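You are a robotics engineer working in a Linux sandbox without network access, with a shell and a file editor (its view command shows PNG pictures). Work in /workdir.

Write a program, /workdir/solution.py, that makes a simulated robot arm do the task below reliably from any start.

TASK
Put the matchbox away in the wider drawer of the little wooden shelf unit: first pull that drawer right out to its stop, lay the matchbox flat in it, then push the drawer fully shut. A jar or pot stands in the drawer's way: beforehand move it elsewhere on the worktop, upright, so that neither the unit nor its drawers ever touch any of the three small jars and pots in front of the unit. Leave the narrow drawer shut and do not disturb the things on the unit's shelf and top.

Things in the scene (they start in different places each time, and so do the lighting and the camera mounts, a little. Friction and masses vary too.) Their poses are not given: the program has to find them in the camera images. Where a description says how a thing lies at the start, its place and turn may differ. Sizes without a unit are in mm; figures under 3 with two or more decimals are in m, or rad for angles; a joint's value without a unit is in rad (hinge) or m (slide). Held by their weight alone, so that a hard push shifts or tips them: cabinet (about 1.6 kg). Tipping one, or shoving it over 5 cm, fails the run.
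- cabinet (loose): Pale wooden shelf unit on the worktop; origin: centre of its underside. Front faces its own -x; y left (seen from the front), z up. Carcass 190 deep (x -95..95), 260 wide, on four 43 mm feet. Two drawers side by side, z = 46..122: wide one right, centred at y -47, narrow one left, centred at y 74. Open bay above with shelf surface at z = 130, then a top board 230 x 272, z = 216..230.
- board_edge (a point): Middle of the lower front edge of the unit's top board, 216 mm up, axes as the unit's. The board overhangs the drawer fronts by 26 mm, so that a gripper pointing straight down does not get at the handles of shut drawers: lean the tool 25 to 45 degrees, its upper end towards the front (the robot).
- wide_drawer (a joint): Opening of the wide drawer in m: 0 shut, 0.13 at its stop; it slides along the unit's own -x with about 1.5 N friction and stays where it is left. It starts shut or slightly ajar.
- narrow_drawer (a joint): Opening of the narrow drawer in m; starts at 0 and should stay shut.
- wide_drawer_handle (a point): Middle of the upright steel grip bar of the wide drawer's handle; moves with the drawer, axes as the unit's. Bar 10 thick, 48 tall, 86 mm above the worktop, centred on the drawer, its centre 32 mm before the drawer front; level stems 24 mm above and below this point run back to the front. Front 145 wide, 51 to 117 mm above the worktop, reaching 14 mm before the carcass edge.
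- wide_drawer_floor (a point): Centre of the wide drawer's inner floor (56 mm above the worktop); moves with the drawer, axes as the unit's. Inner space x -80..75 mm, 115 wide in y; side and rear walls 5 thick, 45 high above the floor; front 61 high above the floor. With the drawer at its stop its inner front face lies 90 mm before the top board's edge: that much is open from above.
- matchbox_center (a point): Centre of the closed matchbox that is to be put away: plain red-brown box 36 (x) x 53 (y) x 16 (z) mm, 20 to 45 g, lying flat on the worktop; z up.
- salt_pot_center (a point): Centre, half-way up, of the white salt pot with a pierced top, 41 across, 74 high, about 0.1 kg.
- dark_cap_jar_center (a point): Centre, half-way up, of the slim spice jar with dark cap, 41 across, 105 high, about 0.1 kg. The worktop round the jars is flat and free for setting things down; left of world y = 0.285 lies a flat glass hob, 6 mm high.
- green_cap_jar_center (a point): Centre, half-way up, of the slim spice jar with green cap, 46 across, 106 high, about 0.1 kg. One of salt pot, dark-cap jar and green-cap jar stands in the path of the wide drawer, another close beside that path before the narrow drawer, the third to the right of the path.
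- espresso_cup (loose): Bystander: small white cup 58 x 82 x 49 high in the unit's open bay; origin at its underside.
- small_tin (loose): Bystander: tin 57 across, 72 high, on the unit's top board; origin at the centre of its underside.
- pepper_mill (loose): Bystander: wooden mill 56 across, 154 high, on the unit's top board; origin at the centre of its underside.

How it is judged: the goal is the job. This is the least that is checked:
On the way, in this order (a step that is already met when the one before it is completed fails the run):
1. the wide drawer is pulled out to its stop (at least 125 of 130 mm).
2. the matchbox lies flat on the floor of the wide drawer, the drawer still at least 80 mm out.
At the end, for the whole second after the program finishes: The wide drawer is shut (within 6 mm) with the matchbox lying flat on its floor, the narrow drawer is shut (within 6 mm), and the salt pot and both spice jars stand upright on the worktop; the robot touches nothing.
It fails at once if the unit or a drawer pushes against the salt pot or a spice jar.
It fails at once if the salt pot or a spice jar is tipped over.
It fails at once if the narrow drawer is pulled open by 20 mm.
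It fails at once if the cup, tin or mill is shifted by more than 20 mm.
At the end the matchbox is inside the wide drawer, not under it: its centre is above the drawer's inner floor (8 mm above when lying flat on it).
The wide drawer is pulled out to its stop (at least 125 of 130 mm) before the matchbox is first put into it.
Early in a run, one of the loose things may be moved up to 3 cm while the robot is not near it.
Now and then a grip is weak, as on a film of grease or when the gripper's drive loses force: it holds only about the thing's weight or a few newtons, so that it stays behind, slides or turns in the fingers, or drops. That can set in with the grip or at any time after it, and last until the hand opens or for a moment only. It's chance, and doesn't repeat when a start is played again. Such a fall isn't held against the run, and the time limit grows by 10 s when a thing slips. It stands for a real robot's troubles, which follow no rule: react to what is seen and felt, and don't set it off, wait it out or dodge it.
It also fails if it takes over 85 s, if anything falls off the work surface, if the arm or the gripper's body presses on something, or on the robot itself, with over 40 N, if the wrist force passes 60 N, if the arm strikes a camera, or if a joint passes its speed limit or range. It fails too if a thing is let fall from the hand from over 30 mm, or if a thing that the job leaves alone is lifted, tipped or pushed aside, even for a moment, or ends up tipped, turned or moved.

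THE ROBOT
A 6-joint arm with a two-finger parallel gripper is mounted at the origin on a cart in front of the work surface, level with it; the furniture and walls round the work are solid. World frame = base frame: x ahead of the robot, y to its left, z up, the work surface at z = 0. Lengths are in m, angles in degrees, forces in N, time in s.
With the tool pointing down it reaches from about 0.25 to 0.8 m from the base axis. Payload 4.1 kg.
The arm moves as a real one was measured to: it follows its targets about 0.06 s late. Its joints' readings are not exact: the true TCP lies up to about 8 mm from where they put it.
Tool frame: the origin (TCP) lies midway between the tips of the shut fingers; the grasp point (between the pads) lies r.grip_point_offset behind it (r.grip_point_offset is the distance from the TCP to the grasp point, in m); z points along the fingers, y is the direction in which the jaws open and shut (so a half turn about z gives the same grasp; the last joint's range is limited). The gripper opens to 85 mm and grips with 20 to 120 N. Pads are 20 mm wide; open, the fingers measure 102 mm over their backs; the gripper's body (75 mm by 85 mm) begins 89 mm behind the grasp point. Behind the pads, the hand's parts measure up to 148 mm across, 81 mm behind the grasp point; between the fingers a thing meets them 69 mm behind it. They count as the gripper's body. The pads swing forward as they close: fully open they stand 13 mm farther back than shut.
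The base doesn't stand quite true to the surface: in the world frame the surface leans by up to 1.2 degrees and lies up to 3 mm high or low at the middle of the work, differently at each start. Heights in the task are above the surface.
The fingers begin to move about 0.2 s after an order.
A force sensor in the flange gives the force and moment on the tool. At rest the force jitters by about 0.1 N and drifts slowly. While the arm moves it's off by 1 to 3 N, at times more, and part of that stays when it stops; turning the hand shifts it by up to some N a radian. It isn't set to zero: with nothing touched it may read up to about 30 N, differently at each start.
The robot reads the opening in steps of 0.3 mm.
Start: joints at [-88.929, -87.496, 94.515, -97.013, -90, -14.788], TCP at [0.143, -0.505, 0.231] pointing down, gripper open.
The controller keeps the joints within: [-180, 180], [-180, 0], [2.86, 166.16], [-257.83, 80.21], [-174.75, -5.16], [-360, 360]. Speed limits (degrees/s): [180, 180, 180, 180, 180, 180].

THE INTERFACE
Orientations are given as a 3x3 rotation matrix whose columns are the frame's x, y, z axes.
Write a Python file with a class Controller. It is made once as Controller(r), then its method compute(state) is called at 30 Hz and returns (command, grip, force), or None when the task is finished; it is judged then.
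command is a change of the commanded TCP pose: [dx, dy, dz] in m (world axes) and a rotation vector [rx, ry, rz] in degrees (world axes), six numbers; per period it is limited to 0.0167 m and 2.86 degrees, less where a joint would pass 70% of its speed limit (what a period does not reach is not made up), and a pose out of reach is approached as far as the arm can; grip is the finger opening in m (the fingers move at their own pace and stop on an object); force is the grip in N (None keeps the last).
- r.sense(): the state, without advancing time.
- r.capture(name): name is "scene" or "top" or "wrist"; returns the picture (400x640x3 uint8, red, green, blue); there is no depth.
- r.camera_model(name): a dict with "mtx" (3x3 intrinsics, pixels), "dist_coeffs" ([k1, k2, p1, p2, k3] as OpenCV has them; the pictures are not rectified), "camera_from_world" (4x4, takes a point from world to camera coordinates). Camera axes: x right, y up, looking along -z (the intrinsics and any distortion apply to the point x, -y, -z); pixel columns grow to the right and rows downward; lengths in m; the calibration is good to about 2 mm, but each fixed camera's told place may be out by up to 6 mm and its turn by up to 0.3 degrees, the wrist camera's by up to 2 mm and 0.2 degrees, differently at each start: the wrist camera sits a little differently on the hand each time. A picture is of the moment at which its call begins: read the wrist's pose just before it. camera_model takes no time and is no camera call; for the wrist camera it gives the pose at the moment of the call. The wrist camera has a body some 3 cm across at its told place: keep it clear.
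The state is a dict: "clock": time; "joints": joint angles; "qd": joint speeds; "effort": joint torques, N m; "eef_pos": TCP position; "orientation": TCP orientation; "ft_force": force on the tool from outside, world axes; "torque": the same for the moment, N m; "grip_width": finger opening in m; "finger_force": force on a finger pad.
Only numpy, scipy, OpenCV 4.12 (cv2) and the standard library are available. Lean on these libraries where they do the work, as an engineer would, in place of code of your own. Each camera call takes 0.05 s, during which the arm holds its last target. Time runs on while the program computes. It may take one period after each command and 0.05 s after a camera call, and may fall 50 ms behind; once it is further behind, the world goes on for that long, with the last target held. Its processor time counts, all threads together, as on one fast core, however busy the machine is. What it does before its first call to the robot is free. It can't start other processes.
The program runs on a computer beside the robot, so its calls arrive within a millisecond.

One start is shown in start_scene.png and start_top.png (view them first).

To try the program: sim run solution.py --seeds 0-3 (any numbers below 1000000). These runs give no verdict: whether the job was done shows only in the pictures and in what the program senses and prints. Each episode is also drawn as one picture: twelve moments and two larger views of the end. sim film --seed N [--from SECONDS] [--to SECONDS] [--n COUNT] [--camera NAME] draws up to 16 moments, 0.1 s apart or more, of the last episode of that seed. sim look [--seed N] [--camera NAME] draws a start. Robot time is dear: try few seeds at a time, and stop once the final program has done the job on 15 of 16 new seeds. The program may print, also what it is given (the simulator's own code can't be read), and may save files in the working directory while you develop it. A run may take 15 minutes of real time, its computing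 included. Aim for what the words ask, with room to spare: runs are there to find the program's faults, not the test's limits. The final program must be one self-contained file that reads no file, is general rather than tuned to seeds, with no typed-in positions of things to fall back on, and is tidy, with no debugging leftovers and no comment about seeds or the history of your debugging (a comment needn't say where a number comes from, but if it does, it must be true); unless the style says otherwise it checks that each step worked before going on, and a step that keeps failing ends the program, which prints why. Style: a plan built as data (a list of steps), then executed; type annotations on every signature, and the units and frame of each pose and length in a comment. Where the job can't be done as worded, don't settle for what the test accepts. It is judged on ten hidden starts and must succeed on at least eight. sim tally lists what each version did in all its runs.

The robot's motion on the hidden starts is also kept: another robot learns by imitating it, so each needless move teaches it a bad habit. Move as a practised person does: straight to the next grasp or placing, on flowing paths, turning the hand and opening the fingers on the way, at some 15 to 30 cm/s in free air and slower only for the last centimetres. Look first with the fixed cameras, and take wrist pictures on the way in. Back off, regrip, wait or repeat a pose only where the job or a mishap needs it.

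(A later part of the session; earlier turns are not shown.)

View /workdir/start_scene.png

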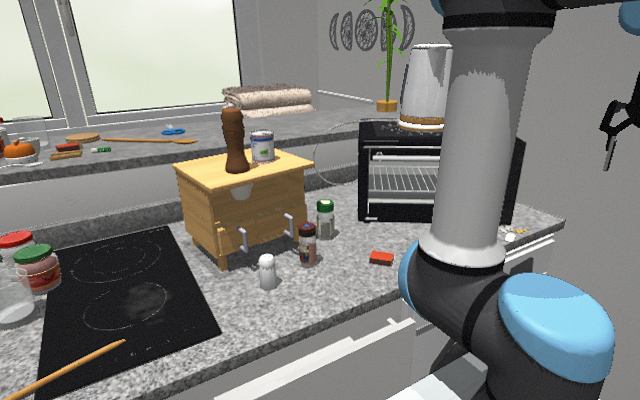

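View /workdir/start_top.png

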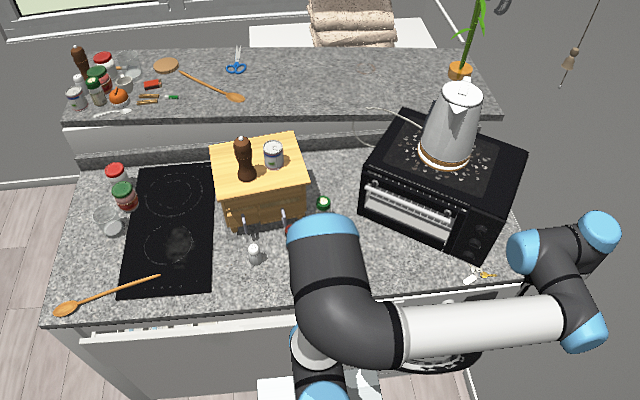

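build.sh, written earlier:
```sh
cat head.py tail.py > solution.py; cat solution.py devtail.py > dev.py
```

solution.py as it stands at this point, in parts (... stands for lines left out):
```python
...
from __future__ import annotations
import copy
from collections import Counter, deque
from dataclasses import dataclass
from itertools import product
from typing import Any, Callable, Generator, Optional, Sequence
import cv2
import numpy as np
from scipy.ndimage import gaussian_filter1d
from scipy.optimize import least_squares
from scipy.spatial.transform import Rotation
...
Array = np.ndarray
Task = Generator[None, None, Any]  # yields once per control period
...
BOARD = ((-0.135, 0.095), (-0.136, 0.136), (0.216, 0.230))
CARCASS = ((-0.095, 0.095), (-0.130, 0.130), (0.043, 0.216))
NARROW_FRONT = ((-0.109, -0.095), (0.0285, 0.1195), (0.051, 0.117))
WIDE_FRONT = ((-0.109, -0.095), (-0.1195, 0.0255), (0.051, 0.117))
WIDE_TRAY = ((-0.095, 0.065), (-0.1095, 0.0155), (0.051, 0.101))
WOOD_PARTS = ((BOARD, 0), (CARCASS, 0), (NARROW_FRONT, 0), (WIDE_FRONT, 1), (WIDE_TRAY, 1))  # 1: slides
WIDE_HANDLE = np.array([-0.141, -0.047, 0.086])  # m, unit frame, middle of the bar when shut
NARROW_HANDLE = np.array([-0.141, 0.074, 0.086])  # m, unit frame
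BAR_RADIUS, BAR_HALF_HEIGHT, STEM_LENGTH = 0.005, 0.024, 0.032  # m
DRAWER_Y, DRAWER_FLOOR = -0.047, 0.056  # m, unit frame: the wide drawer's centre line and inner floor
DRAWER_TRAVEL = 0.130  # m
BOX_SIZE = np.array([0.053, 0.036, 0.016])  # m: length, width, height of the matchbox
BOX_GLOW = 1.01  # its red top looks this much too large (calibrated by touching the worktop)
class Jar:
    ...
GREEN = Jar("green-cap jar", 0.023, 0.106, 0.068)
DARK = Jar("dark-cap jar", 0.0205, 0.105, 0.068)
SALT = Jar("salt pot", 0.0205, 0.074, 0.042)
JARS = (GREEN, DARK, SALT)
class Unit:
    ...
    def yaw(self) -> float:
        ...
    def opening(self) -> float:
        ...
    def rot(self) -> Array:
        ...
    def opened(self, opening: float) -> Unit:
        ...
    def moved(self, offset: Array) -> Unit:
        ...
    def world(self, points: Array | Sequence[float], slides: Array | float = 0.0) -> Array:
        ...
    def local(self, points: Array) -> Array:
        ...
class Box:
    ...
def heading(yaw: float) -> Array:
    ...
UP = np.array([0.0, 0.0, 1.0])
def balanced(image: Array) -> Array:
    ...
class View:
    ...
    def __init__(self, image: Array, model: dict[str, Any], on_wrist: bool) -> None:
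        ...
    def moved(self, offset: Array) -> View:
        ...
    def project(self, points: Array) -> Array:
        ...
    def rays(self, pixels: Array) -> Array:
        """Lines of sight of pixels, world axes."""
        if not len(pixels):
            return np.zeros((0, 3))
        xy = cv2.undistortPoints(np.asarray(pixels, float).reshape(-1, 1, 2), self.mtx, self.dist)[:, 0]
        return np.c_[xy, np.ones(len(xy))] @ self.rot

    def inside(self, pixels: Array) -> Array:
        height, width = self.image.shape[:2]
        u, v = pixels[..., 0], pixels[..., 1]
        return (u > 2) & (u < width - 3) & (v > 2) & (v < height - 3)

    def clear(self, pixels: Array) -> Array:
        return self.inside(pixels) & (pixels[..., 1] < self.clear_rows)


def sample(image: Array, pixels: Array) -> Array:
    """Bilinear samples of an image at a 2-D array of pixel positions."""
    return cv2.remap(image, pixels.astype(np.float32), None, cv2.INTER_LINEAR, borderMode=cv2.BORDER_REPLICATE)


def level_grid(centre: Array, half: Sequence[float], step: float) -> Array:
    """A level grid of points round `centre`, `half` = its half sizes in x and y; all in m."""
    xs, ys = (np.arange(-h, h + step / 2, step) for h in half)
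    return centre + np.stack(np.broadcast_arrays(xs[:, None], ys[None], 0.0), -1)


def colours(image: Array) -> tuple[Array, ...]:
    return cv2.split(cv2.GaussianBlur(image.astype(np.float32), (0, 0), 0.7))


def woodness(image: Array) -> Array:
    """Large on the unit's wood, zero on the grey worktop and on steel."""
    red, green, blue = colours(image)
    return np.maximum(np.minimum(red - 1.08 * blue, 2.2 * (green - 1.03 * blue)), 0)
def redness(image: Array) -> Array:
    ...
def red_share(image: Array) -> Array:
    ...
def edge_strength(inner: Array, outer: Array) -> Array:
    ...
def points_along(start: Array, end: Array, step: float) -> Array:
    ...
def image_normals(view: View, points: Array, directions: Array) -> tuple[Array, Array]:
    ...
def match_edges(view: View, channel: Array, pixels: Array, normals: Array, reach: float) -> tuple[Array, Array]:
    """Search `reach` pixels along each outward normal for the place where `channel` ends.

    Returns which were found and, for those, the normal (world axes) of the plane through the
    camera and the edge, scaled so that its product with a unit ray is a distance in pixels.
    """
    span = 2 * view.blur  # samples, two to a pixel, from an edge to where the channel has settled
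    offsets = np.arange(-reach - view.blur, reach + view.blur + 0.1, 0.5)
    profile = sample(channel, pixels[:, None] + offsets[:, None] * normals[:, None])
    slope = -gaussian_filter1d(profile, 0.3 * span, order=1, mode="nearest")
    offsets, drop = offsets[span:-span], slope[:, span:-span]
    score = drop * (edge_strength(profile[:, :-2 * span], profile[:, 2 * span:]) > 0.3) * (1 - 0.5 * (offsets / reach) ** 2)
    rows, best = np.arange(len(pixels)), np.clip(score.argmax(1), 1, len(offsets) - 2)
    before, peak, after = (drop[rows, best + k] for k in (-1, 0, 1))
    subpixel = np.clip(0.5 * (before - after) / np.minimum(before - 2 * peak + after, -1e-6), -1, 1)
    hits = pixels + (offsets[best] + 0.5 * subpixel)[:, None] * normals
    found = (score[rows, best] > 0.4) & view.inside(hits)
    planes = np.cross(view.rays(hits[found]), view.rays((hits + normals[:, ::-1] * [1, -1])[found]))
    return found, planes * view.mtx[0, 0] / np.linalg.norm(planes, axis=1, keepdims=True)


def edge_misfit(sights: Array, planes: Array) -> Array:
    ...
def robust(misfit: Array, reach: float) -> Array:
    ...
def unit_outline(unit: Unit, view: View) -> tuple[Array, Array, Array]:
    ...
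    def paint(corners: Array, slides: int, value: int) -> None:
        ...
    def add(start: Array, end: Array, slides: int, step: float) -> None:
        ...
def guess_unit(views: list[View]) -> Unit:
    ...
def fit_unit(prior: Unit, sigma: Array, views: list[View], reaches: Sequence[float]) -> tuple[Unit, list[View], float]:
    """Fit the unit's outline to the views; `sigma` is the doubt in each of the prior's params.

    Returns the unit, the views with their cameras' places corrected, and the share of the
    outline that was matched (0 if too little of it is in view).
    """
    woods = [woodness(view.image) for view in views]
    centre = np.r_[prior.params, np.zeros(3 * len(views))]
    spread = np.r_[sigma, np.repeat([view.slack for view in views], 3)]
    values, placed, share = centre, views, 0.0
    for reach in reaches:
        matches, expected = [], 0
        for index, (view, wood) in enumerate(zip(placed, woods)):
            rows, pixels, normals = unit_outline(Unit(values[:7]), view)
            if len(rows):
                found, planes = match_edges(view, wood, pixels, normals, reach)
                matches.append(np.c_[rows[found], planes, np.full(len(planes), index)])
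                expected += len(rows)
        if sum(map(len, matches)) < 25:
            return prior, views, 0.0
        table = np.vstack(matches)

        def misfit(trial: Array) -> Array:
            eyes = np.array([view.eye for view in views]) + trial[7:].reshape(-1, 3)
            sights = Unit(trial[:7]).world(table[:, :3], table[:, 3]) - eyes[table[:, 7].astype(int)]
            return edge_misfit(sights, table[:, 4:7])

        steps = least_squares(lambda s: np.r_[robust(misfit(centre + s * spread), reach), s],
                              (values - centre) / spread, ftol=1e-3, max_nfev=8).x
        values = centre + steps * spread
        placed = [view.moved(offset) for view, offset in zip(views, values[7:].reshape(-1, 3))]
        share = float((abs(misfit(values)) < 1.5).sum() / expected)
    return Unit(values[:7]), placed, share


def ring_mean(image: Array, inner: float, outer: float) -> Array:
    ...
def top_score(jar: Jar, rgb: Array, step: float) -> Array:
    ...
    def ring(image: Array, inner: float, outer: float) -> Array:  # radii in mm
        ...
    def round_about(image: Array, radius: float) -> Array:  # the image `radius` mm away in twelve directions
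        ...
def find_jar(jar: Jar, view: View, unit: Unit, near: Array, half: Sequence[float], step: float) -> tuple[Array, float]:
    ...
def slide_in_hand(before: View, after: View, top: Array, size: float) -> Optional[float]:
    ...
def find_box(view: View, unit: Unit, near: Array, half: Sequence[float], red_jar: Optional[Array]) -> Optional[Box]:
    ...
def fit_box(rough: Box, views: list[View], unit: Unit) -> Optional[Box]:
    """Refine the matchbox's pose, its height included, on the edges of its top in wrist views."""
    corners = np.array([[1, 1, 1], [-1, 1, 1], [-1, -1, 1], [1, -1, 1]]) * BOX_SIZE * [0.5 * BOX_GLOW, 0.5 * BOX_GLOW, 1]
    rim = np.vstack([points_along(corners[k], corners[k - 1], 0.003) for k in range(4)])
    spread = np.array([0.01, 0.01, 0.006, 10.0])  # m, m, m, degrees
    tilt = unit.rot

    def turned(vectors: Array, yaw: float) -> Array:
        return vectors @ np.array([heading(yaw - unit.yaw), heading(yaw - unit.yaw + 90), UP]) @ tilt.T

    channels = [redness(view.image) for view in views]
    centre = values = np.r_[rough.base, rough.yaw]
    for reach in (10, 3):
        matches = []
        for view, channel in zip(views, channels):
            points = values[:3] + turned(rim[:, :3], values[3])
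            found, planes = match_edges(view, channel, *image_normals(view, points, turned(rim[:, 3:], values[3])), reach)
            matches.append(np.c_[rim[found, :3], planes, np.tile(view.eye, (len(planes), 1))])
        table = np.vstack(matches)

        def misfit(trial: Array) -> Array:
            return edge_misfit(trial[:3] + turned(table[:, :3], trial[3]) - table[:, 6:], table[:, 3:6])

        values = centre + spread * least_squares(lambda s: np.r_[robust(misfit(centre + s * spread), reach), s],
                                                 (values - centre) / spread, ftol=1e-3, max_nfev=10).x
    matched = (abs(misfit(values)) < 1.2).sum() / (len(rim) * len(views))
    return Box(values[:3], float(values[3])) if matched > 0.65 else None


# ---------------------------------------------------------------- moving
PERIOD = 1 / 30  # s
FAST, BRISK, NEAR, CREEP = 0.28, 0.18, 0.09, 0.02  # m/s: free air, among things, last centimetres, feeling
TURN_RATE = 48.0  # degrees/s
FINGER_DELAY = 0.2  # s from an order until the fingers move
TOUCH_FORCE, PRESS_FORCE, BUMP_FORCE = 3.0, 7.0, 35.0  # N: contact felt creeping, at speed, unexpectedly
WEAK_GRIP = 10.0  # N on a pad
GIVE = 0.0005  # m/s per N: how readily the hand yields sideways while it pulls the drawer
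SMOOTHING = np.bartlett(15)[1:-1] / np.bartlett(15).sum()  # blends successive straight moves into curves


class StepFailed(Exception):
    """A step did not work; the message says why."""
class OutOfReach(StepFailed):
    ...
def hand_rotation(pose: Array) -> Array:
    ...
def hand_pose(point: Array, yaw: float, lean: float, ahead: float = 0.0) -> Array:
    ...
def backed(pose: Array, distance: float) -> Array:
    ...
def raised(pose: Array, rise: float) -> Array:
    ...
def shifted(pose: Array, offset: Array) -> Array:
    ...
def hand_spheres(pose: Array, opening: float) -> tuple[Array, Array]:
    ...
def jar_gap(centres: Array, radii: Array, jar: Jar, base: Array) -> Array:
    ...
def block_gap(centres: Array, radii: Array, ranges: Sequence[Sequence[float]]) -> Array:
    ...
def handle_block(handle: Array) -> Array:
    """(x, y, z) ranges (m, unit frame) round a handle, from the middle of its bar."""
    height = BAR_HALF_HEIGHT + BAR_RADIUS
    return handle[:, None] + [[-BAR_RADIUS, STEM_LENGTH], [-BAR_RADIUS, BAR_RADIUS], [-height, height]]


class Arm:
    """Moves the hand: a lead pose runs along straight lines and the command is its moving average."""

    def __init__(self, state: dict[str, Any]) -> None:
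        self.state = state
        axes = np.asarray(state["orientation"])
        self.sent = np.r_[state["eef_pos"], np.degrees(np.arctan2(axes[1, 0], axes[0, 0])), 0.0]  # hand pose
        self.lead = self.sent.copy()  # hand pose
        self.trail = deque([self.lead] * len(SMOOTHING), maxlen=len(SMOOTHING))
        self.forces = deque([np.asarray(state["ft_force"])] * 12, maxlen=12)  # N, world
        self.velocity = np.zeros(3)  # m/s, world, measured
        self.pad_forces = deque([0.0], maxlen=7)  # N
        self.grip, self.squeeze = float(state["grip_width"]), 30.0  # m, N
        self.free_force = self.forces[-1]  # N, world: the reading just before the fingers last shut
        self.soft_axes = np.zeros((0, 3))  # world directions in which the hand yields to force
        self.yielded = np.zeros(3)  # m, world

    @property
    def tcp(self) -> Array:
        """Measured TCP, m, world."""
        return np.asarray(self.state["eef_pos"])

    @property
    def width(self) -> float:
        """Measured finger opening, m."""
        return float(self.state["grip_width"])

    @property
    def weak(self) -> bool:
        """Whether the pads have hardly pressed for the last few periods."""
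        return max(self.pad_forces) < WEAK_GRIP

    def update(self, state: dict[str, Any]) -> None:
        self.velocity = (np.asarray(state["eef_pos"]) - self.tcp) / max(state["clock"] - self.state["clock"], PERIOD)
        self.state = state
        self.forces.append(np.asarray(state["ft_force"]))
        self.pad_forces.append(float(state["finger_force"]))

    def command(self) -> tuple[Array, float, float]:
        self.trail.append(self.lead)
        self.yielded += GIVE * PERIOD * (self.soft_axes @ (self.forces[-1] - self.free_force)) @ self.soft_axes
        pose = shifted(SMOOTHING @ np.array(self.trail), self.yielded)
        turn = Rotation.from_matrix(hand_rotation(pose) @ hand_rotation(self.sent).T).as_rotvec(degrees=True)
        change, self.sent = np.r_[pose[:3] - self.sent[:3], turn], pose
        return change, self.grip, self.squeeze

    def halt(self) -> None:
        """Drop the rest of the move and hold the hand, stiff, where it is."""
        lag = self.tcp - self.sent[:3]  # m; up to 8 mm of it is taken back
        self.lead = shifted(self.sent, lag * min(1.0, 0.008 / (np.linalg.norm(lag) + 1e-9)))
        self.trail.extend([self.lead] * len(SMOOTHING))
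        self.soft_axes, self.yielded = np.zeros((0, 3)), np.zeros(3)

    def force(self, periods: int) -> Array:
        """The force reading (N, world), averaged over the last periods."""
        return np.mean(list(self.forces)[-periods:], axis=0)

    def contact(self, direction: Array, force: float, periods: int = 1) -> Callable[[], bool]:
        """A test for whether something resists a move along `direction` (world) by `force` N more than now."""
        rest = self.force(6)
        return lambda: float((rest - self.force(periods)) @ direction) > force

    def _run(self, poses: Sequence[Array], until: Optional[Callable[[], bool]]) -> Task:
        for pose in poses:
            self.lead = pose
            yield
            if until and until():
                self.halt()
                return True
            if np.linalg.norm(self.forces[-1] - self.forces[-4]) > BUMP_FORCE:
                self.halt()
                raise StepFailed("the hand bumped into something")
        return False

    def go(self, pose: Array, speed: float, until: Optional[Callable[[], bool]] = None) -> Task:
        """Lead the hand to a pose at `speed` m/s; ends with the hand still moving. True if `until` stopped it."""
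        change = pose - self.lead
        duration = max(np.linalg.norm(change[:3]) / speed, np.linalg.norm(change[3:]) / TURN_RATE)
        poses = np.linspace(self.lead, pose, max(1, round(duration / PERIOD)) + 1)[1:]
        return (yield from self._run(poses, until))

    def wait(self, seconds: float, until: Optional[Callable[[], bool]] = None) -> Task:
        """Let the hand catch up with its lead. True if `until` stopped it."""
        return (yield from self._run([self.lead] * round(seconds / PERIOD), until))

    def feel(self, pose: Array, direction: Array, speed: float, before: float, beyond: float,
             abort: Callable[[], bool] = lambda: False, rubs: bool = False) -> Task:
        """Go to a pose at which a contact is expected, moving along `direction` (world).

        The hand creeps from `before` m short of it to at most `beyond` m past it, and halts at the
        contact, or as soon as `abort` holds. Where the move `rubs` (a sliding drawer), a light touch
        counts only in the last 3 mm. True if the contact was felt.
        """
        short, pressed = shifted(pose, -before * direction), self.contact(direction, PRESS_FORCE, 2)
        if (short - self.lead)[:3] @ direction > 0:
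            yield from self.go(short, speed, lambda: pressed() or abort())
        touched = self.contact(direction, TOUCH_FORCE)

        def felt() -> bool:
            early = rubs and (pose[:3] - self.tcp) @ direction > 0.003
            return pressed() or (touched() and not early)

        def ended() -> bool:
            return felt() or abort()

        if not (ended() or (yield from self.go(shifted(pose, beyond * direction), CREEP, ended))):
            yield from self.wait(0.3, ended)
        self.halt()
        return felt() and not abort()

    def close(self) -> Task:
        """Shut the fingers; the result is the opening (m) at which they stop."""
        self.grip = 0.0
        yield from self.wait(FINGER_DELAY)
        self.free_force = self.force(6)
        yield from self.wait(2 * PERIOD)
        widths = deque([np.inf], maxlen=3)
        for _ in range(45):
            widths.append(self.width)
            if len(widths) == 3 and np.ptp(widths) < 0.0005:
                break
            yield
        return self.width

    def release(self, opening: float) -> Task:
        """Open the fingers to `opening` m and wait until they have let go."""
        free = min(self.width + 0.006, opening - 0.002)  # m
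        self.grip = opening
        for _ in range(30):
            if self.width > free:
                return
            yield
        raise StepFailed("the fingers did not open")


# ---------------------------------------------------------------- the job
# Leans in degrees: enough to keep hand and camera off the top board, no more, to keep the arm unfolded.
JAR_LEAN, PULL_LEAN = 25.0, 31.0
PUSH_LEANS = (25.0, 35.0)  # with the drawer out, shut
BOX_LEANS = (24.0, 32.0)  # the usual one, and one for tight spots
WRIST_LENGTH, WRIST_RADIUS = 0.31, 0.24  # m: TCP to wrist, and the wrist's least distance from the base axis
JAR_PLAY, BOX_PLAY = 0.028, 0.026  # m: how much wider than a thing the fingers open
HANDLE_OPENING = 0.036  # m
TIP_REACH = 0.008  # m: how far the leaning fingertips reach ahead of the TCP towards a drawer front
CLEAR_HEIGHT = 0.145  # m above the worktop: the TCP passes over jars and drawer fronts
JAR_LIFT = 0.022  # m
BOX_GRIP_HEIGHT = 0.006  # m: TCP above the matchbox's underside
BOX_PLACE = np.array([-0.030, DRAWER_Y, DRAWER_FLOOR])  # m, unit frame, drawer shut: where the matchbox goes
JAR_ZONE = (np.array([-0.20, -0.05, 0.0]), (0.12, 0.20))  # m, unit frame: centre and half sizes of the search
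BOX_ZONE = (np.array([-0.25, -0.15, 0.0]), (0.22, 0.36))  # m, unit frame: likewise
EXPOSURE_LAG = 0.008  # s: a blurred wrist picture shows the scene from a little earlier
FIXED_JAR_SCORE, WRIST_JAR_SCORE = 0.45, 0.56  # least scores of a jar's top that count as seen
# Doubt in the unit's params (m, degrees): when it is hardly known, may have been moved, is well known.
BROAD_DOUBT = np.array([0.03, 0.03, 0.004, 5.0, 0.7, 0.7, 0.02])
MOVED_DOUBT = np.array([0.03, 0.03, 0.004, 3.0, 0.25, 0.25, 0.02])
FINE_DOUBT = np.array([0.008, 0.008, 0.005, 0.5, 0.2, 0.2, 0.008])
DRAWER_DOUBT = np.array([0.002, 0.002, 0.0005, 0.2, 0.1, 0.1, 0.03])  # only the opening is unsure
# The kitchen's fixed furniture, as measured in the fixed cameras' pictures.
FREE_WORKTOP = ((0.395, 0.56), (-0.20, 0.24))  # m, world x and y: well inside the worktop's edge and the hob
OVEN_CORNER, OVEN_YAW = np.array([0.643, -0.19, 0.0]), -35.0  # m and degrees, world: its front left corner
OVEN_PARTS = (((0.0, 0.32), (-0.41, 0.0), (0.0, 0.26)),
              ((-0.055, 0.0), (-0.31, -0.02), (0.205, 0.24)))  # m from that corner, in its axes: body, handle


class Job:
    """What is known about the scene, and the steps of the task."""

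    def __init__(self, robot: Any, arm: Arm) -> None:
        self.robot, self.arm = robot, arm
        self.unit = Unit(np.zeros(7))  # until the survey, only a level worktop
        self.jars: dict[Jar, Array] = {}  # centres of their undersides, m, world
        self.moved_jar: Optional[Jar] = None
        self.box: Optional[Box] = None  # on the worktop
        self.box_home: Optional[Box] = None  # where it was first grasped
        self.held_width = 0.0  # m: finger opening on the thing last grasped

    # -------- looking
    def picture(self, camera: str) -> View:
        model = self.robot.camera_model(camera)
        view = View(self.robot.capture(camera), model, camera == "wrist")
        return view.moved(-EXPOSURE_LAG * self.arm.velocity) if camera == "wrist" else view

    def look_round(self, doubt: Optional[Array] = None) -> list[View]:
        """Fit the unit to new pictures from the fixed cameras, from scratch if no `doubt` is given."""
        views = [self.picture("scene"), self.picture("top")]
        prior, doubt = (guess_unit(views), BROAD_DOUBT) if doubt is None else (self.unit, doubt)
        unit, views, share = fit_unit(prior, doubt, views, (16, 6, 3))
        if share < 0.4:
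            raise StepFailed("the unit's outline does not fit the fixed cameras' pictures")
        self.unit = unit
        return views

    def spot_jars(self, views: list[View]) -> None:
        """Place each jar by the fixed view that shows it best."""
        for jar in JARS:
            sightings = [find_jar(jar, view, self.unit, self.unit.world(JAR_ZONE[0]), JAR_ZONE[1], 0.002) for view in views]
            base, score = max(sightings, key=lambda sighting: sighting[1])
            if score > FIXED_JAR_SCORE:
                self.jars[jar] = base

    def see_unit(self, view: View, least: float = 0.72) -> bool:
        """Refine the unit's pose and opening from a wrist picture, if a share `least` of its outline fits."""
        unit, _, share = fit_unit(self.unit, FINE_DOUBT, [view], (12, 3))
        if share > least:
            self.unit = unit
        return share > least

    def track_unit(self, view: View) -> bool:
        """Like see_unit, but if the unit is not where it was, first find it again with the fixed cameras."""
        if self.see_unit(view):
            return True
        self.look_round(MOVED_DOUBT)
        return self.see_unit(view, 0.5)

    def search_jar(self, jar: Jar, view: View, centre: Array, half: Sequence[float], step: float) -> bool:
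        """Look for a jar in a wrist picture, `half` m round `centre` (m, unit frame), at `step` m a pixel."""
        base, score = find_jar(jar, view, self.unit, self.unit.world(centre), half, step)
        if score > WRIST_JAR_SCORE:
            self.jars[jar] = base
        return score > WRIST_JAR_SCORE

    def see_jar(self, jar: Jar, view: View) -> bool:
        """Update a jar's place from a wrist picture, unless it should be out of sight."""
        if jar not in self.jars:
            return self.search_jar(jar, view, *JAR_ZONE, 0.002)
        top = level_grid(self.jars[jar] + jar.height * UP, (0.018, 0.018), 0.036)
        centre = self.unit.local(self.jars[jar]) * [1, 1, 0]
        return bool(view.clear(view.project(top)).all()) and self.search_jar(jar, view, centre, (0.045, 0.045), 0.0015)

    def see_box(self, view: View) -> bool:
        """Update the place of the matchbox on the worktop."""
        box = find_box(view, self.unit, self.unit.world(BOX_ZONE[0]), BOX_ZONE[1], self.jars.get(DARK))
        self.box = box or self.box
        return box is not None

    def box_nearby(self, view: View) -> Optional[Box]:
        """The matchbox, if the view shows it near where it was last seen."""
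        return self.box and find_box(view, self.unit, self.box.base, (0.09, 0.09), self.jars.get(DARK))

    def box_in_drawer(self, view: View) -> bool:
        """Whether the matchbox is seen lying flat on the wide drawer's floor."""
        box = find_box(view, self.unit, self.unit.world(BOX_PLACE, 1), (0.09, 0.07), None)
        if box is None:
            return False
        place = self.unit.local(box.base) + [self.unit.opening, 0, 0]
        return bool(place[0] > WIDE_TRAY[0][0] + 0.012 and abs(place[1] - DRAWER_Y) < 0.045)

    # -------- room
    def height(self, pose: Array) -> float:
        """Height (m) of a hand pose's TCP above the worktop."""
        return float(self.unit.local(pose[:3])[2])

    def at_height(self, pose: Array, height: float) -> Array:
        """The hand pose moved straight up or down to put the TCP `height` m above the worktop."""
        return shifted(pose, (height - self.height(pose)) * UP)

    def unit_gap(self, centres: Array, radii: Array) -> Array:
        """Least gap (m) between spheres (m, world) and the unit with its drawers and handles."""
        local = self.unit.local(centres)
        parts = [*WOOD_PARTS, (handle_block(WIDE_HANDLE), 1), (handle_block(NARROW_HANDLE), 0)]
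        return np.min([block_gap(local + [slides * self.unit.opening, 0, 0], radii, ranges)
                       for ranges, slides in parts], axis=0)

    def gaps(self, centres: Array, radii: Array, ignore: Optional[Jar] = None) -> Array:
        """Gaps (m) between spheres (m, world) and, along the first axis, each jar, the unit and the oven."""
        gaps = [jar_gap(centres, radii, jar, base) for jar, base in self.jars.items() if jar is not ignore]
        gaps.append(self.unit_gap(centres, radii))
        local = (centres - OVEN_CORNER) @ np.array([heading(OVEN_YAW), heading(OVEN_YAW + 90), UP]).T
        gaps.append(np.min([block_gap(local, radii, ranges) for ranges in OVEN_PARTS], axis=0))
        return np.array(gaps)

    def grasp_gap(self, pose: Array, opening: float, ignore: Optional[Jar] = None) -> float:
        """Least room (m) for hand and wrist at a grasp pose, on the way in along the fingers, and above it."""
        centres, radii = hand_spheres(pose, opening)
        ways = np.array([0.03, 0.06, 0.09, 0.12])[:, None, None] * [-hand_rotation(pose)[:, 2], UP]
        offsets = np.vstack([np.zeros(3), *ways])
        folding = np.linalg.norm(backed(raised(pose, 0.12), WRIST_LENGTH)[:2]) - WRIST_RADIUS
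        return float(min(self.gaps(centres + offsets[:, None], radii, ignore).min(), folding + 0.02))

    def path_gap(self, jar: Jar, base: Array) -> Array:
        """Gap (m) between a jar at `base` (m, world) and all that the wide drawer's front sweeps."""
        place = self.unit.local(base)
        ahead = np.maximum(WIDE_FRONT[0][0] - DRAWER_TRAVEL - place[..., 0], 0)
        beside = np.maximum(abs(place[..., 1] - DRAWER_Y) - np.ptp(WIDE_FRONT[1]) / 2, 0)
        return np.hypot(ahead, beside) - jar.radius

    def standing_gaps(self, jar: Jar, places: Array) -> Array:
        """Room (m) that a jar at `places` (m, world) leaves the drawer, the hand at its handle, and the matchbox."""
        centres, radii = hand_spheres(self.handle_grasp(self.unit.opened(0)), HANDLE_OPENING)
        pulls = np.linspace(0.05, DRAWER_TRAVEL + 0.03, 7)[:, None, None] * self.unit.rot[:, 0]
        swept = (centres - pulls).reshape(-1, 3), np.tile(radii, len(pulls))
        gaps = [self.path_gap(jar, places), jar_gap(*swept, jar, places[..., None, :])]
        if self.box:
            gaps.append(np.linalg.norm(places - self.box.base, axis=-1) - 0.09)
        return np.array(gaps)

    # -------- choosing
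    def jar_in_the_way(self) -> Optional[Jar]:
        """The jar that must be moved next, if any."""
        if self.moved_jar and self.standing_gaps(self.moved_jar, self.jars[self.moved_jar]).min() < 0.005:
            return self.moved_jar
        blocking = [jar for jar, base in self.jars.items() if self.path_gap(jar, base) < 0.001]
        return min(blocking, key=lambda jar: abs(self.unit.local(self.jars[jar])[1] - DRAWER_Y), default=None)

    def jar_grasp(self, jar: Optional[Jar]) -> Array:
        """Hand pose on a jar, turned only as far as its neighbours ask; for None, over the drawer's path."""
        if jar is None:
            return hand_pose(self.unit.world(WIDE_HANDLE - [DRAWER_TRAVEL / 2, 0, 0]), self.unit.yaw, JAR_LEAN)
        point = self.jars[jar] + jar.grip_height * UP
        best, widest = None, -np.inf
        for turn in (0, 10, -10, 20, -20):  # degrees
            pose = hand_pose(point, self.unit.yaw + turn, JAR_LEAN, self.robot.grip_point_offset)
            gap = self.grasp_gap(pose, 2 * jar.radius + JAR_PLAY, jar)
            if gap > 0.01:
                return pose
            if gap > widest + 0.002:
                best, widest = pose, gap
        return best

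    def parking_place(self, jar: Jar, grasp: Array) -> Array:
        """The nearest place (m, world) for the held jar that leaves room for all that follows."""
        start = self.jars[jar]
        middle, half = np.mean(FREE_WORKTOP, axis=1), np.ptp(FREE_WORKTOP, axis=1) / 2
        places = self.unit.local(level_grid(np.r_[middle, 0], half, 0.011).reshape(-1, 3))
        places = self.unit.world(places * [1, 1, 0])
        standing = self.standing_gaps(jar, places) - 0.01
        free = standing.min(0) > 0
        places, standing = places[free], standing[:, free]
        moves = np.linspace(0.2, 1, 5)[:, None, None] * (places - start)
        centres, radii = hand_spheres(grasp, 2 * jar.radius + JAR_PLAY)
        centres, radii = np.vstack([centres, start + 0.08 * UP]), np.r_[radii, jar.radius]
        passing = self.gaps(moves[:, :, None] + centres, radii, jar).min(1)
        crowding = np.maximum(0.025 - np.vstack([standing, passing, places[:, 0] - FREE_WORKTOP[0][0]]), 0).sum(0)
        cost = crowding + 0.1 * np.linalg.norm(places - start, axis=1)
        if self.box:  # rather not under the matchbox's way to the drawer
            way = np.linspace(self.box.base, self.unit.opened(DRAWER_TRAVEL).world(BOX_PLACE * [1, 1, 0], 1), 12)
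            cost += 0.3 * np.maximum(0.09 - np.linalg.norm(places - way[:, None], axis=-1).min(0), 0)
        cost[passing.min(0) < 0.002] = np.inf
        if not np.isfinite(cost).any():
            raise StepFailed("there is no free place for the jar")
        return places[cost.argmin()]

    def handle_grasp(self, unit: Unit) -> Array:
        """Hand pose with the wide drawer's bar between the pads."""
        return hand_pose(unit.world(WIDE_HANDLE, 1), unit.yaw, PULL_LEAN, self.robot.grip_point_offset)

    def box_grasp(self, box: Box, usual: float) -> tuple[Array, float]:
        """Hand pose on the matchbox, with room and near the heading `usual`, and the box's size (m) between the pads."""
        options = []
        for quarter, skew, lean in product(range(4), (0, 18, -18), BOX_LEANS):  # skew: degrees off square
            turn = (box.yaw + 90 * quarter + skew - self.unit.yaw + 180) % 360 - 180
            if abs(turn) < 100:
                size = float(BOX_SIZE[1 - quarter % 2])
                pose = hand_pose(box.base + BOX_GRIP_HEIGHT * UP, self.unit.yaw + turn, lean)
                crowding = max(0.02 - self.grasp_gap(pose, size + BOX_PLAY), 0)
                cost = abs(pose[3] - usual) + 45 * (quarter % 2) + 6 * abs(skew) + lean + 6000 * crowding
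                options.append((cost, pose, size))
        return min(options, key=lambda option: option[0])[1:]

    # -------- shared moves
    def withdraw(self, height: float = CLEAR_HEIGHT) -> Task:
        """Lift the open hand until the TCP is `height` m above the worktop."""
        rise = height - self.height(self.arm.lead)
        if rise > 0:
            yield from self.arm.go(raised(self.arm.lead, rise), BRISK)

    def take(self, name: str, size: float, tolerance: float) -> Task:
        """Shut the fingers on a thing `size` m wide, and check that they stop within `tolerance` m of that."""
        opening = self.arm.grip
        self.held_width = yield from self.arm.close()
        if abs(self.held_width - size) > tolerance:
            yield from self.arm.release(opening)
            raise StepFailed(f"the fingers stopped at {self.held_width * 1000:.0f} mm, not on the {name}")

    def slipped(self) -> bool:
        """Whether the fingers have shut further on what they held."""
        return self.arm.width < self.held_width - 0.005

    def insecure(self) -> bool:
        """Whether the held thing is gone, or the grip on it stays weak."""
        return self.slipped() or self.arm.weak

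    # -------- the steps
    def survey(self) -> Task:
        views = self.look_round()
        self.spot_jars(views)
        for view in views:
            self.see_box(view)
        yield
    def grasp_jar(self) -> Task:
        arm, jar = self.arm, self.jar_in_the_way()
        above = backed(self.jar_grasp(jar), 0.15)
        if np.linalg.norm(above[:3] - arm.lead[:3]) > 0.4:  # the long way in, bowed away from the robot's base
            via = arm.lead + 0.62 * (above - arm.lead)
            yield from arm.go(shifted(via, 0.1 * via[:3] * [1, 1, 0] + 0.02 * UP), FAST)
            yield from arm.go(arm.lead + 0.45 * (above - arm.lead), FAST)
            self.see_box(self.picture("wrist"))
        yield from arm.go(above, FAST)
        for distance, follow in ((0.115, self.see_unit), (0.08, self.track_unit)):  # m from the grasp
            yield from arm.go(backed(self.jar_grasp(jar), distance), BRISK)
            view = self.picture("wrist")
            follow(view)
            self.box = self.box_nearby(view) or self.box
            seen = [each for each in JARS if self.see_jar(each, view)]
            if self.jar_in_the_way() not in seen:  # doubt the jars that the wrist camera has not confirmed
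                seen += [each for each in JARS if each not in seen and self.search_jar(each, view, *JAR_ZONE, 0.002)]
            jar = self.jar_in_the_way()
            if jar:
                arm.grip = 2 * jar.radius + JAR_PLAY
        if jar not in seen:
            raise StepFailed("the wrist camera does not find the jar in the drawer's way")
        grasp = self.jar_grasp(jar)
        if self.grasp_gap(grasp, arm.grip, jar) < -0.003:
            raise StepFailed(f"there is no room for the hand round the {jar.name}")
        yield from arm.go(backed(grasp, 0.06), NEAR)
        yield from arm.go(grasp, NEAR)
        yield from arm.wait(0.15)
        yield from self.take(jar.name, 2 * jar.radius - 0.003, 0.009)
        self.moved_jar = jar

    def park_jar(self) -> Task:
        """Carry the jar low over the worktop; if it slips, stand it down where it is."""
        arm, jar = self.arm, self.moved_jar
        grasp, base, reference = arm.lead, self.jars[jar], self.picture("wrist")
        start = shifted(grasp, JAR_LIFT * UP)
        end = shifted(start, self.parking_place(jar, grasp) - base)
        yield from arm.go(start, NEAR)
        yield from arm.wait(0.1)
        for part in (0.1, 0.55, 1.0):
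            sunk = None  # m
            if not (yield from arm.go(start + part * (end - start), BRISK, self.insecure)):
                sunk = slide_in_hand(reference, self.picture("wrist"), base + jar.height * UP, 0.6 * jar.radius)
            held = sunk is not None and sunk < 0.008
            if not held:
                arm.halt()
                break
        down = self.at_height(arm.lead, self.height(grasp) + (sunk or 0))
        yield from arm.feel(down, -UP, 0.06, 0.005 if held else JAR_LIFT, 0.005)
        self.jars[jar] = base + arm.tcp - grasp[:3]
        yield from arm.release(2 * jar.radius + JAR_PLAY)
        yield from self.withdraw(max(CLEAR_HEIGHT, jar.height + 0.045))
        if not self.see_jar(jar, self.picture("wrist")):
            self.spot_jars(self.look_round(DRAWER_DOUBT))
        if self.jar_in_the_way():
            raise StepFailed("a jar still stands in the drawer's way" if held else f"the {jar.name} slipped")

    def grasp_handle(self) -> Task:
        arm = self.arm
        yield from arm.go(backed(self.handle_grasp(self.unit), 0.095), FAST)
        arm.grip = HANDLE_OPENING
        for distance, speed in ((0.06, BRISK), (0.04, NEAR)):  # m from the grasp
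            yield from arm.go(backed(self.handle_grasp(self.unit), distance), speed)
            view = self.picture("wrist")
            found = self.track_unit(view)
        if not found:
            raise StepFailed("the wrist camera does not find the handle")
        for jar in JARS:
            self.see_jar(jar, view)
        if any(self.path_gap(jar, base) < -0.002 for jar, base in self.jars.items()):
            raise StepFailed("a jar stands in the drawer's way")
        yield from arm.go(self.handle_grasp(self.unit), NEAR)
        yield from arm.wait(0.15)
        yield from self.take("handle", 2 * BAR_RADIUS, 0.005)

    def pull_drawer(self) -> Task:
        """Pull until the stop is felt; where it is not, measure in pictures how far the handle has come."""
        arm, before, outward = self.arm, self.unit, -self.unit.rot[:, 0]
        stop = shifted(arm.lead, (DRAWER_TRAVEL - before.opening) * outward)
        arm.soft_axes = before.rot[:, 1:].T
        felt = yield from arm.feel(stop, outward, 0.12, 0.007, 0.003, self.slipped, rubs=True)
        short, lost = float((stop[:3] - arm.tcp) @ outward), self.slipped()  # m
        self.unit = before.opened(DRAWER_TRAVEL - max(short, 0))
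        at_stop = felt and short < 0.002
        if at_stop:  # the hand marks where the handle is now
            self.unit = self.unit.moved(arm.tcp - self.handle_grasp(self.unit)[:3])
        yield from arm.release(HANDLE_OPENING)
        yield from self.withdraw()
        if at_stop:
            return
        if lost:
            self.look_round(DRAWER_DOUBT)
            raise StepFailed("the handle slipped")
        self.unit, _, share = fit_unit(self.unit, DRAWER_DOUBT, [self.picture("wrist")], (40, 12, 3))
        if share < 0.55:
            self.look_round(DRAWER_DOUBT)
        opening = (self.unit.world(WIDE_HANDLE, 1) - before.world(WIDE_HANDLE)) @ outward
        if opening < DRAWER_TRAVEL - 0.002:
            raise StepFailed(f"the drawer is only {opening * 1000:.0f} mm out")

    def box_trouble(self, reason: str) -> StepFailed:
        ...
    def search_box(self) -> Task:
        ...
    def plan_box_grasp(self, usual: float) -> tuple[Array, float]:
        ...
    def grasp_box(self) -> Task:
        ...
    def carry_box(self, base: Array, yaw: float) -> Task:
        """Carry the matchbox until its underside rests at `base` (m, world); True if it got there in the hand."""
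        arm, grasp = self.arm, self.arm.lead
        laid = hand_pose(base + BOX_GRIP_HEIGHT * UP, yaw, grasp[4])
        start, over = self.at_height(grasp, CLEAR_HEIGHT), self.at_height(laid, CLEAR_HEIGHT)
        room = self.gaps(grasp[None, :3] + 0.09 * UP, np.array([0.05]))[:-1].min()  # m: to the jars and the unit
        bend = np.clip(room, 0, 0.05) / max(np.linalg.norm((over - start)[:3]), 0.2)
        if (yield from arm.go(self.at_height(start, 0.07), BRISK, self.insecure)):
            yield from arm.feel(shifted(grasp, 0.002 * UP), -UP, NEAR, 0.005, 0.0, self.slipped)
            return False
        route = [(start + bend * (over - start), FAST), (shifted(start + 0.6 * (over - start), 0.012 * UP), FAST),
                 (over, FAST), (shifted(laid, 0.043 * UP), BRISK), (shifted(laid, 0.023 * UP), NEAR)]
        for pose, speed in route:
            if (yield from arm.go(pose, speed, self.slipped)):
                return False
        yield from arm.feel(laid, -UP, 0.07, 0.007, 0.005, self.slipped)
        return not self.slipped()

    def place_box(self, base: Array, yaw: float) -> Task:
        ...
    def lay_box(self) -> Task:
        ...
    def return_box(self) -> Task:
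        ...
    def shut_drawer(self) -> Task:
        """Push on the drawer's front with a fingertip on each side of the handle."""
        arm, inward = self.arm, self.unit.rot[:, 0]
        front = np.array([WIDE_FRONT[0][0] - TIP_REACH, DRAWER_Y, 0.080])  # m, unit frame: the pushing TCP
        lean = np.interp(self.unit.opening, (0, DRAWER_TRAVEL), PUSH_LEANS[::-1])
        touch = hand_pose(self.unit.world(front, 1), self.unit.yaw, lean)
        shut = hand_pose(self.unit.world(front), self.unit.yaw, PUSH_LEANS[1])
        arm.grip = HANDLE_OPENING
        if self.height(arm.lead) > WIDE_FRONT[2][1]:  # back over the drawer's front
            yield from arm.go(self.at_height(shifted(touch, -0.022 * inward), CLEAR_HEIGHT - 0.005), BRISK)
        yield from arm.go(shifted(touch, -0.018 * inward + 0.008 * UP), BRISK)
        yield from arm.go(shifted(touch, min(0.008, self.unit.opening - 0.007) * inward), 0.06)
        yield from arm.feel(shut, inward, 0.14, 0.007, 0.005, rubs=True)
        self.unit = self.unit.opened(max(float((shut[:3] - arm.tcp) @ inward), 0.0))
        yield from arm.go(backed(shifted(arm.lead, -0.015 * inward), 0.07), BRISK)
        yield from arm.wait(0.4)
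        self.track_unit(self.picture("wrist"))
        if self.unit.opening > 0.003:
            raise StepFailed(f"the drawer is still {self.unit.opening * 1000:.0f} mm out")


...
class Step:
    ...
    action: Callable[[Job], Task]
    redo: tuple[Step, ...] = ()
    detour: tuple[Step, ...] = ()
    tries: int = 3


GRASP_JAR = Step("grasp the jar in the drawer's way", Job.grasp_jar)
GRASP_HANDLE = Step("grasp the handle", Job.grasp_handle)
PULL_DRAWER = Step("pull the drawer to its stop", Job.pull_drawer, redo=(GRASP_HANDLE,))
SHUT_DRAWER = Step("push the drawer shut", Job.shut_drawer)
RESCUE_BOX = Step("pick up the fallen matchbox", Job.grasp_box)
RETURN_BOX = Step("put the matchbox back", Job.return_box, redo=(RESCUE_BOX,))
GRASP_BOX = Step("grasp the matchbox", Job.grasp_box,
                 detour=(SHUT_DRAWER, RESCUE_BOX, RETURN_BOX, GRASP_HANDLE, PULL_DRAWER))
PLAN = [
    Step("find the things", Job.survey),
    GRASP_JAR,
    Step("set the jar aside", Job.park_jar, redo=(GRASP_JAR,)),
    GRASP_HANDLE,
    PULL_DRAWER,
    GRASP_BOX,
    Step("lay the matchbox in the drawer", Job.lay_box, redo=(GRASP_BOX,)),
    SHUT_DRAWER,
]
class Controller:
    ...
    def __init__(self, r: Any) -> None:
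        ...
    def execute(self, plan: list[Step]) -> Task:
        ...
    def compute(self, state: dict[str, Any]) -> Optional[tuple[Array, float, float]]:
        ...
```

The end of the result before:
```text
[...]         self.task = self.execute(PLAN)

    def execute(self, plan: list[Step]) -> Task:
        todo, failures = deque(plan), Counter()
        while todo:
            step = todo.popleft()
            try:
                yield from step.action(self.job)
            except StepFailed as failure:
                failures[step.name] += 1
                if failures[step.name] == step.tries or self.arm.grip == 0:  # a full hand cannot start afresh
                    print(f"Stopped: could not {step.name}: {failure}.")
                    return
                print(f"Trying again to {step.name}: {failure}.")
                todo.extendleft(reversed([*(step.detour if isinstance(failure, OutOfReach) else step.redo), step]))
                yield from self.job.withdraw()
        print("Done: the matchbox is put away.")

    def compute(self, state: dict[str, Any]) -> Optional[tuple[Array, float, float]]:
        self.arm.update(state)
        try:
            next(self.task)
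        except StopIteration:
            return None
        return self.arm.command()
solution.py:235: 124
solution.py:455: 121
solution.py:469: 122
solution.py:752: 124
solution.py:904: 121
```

```bash
cd /workdir; python3 - <<'E'
def rep(s,a,b):
    assert s.count(a)==1,(s.count(a),a); return s.replace(a,b)
h=open('head.py').read()
h=rep(h,'''    score = drop * (edge_strength(profile[:, :-2 * span], profile[:, 2 * span:]) > 0.3) * (1 - 0.5 * (offsets / reach) ** 2)
''','''    ends = edge_strength(profile[:, :-2 * span], profile[:, 2 * span:]) > 0.3
    score = drop * ends * (1 - 0.5 * (offsets / reach) ** 2)
''')
h=rep(h,'''    corners = np.array([[1, 1, 1], [-1, 1, 1], [-1, -1, 1], [1, -1, 1]]) * BOX_SIZE * [0.5 * BOX_GLOW, 0.5 * BOX_GLOW, 1]
''','''    reach_out = BOX_SIZE * [0.5 * BOX_GLOW, 0.5 * BOX_GLOW, 1]  # m: from the underside's centre to a top corner
    corners = np.array([[1, 1, 1], [-1, 1, 1], [-1, -1, 1], [1, -1, 1]]) * reach_out
''')
h=rep(h,'''            found, planes = match_edges(view, channel, *image_normals(view, points, turned(rim[:, 3:], values[3])), reach)
''','''            pixels, normals = image_normals(view, points, turned(rim[:, 3:], values[3]))
            found, planes = match_edges(view, channel, pixels, normals, reach)
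''')
h=rep(h,"    for reach in (10, 3):\n","    for reach in (10, 3):  # pixels\n")
h=rep(h,"def colours(image: Array) -> tuple[Array, ...]:\n","def colours(image: Array) -> tuple[Array, ...]:\n    \"\"\"The red, green and blue planes, slightly smoothed.\"\"\"\n")
h=rep(h,"    def inside(self, pixels: Array) -> Array:\n","    def inside(self, pixels: Array) -> Array:\n        \"\"\"Which pixels lie within the picture.\"\"\"\n")
h=rep(h,"    def clear(self, pixels: Array) -> Array:\n","    def clear(self, pixels: Array) -> Array:\n        \"\"\"Which pixels lie within the picture and above the hand.\"\"\"\n")
h=rep(h,'''`sigma` is the doubt in each of the prior's params.
''','''`sigma` is the doubt in each of the prior's params.

    There is one round of edge search for each of `reaches` (pixels).''')
open('head.py','w').write(h)
m=open('mid.py').read()
m=rep(m,"WEAK_GRIP = 10.0  # N on a pad","GRIP_FORCE, WEAK_GRIP = 30.0, 10.0  # N on a pad: as ordered, too little")
m=rep(m,'''self.grip, self.squeeze = float(state["grip_width"]), 30.0  # m, N''','''self.grip = float(state["grip_width"])  # m: the ordered opening''')
m=rep(m,"self.grip, self.squeeze","self.grip, GRIP_FORCE")
m=rep(m,"    def command(self) -> tuple[Array, float, float]:\n","    def command(self) -> tuple[Array, float, float]:\n        \"\"\"This period's change of pose (m, degrees; world axes), opening (m) and grip force (N).\"\"\"\n")
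m=rep(m,"]] * 12, maxlen=12)","]] * 6, maxlen=6)") if False else m
open('mid.py','w').write(m)
t=open('tail.py').read()
t=rep(t,'''        for jar in JARS:
            sightings = [find_jar(jar, view, self.unit, self.unit.world(JAR_ZONE[0]), JAR_ZONE[1], 0.002) for view in views]
''','''        centre = self.unit.world(JAR_ZONE[0])  # m, world
        for jar in JARS:
            sightings = [find_jar(jar, view, self.unit, centre, JAR_ZONE[1], 0.002) for view in views]
''')
t=rep(t,"as measured in the fixed cameras' pictures","estimated from the fixed cameras' pictures")
t=rep(t,'''"""Hand pose on the matchbox, with room and near the heading `usual`, and the box's size (m) between the pads."""''','''"""Hand pose on the matchbox, with room and a yaw near `usual`, and the box's size (m) between the pads."""''')
t=rep(t,"    # -------- the steps\n","    # -------- the steps (bare lengths in m along the stated move, speeds in m/s)\n")
for sig,doc in [("survey","Find everything with the fixed cameras before moving."),("grasp_jar","Swing in to the jar, correcting the grasp from wrist pictures on the way."),("grasp_handle","Come in along the leaning fingers, correcting the grasp from wrist pictures on the way."),("grasp_box","Come down on the matchbox, correcting the grasp from wrist pictures on the way."),("lay_box","Put the matchbox on the drawer's floor and see that it lies there.")]:
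    t=rep(t,f"    def {sig}(self) -> Task:\n",f"    def {sig}(self) -> Task:\n        \"\"\"{doc}\"\"\"\n")
t=rep(t,"        above = backed(self.jar_grasp(jar), 0.15)\n","        above = backed(self.jar_grasp(jar), 0.15)  # hand pose\n")
t=rep(t,"        grasp, base, reference = arm.lead, self.jars[jar], self.picture(\"wrist\")\n","        grasp, base = arm.lead, self.jars[jar]  # hand pose; m, world\n        reference = self.picture(\"wrist\")\n")
t=rep(t,"        for part in (0.1, 0.55, 1.0):\n","        for part in (0.1, 0.55, 1.0):  # of the way\n")
t=rep(t,"        stop = shifted(arm.lead, (DRAWER_TRAVEL - before.opening) * outward)\n","        stop = shifted(arm.lead, (DRAWER_TRAVEL - before.opening) * outward)  # hand pose\n")
t=rep(t,"- before.world(WIDE_HANDLE)) @ outward\n","- before.world(WIDE_HANDLE)) @ outward  # m\n")
t=rep(t,"yaw, grasp[4])\n","yaw, grasp[4])  # hand pose\n")
t=rep(t,"self.unit.yaw, lean)\n        shut = hand_pose(self.unit.world(front), self.unit.yaw, PUSH_LEANS[1])\n","self.unit.yaw, lean)  # hand pose\n        shut = hand_pose(self.unit.world(front), self.unit.yaw, PUSH_LEANS[1])  # hand pose\n")
open('tail.py','w').write(t)
E
sh build.sh; awk 'length>120{print FILENAME":"FNR": "length}' solution.py; python3 - <<'E'
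import ast
T=ast.parse(open('/workdir/solution.py').read())
for n in ast.walk(T):
    if isinstance(n,ast.FunctionDef) and (n.returns is None or any(a.annotation is None and a.arg!='self' for a in n.args.args)): print('unannotated',n.name)
E
md5sum solution.py; sim run solution.py --seeds 100-107
```

```text
30e3a0e291320df032a70bbf8059913a  solution.py
seed 100: ran (23.67 s, 0.13 s of it while the program computed)
  peaks (forces smoothed over 0.04 s; joint_speed as a share of its limit): {'wrist_N': 9.31, 'joint_speed': 0.22}
  printed:
    Done: the matchbox is put away.
seed 101: ran (23.63 s, 0.17 s of it while the program computed)
  peaks (forces smoothed over 0.04 s; joint_speed as a share of its limit): {'wrist_N': 11.4, 'joint_speed': 0.26}
  printed:
    Done: the matchbox is put away.
seed 102: ran (23.92 s, 0.1 s of it while the program computed)
  peaks (forces smoothed over 0.04 s; joint_speed as a share of its limit): {'wrist_N': 12.23, 'joint_speed': 0.23}
  printed:
    Done: the matchbox is put away.
seed 103: ran (24.03 s, 0.12 s of it while the program computed)
  peaks (forces smoothed over 0.04 s; joint_speed as a share of its limit): {'wrist_N': 11.01, 'joint_speed': 0.29}
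  printed:
    Done: the matchbox is put away.
seed 104: ran (24.8 s, 0.18 s of it while the program computed)
  peaks (forces smoothed over 0.04 s; joint_speed as a share of its limit): {'wrist_N': 7.98, 'joint_speed': 0.25}
  printed:
    Done: the matchbox is put away.
seed 105: ran (23.51 s, 0.12 s of it while the program computed)
  peaks (forces smoothed over 0.04 s; joint_speed as a share of its limit): {'wrist_N': 8.23, 'joint_speed': 0.25}
  printed:
    Done: the matchbox is put away.
seed 106: ran (25.34 s, 0.26 s of it while the program computed)
  peaks (forces smoothed over 0.04 s; joint_speed as a share of its limit): {'wrist_N': 8.71, 'joint_speed': 0.37}
  printed:
    Done: the matchbox is put away.
seed 107: ran (23.85 s, 0.28 s of it while the program computed)
  peaks (forces smoothed over 0.04 s; joint_speed as a share of its limit): {'wrist_N': 11.16, 'joint_speed': 0.27}
  printed:
    Done: the matchbox is put away.
seed 100 drawn, picture: /workdir/pics/film_45_100.png
seed 101 drawn, picture: /workdir/pics/film_45_101.png
seed 102 drawn, picture: /workdir/pics/film_45_102.png
seed 103 drawn, picture: /workdir/pics/film_45_103.png
seed 104 drawn, picture: /workdir/pics/film_45_104.png
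seed 105 drawn, picture: /workdir/pics/film_45_105.png
seed 106 drawn, picture: /workdir/pics/film_45_106.png
seed 107 drawn, picture: /workdir/pics/film_45_107.png
8 run
```

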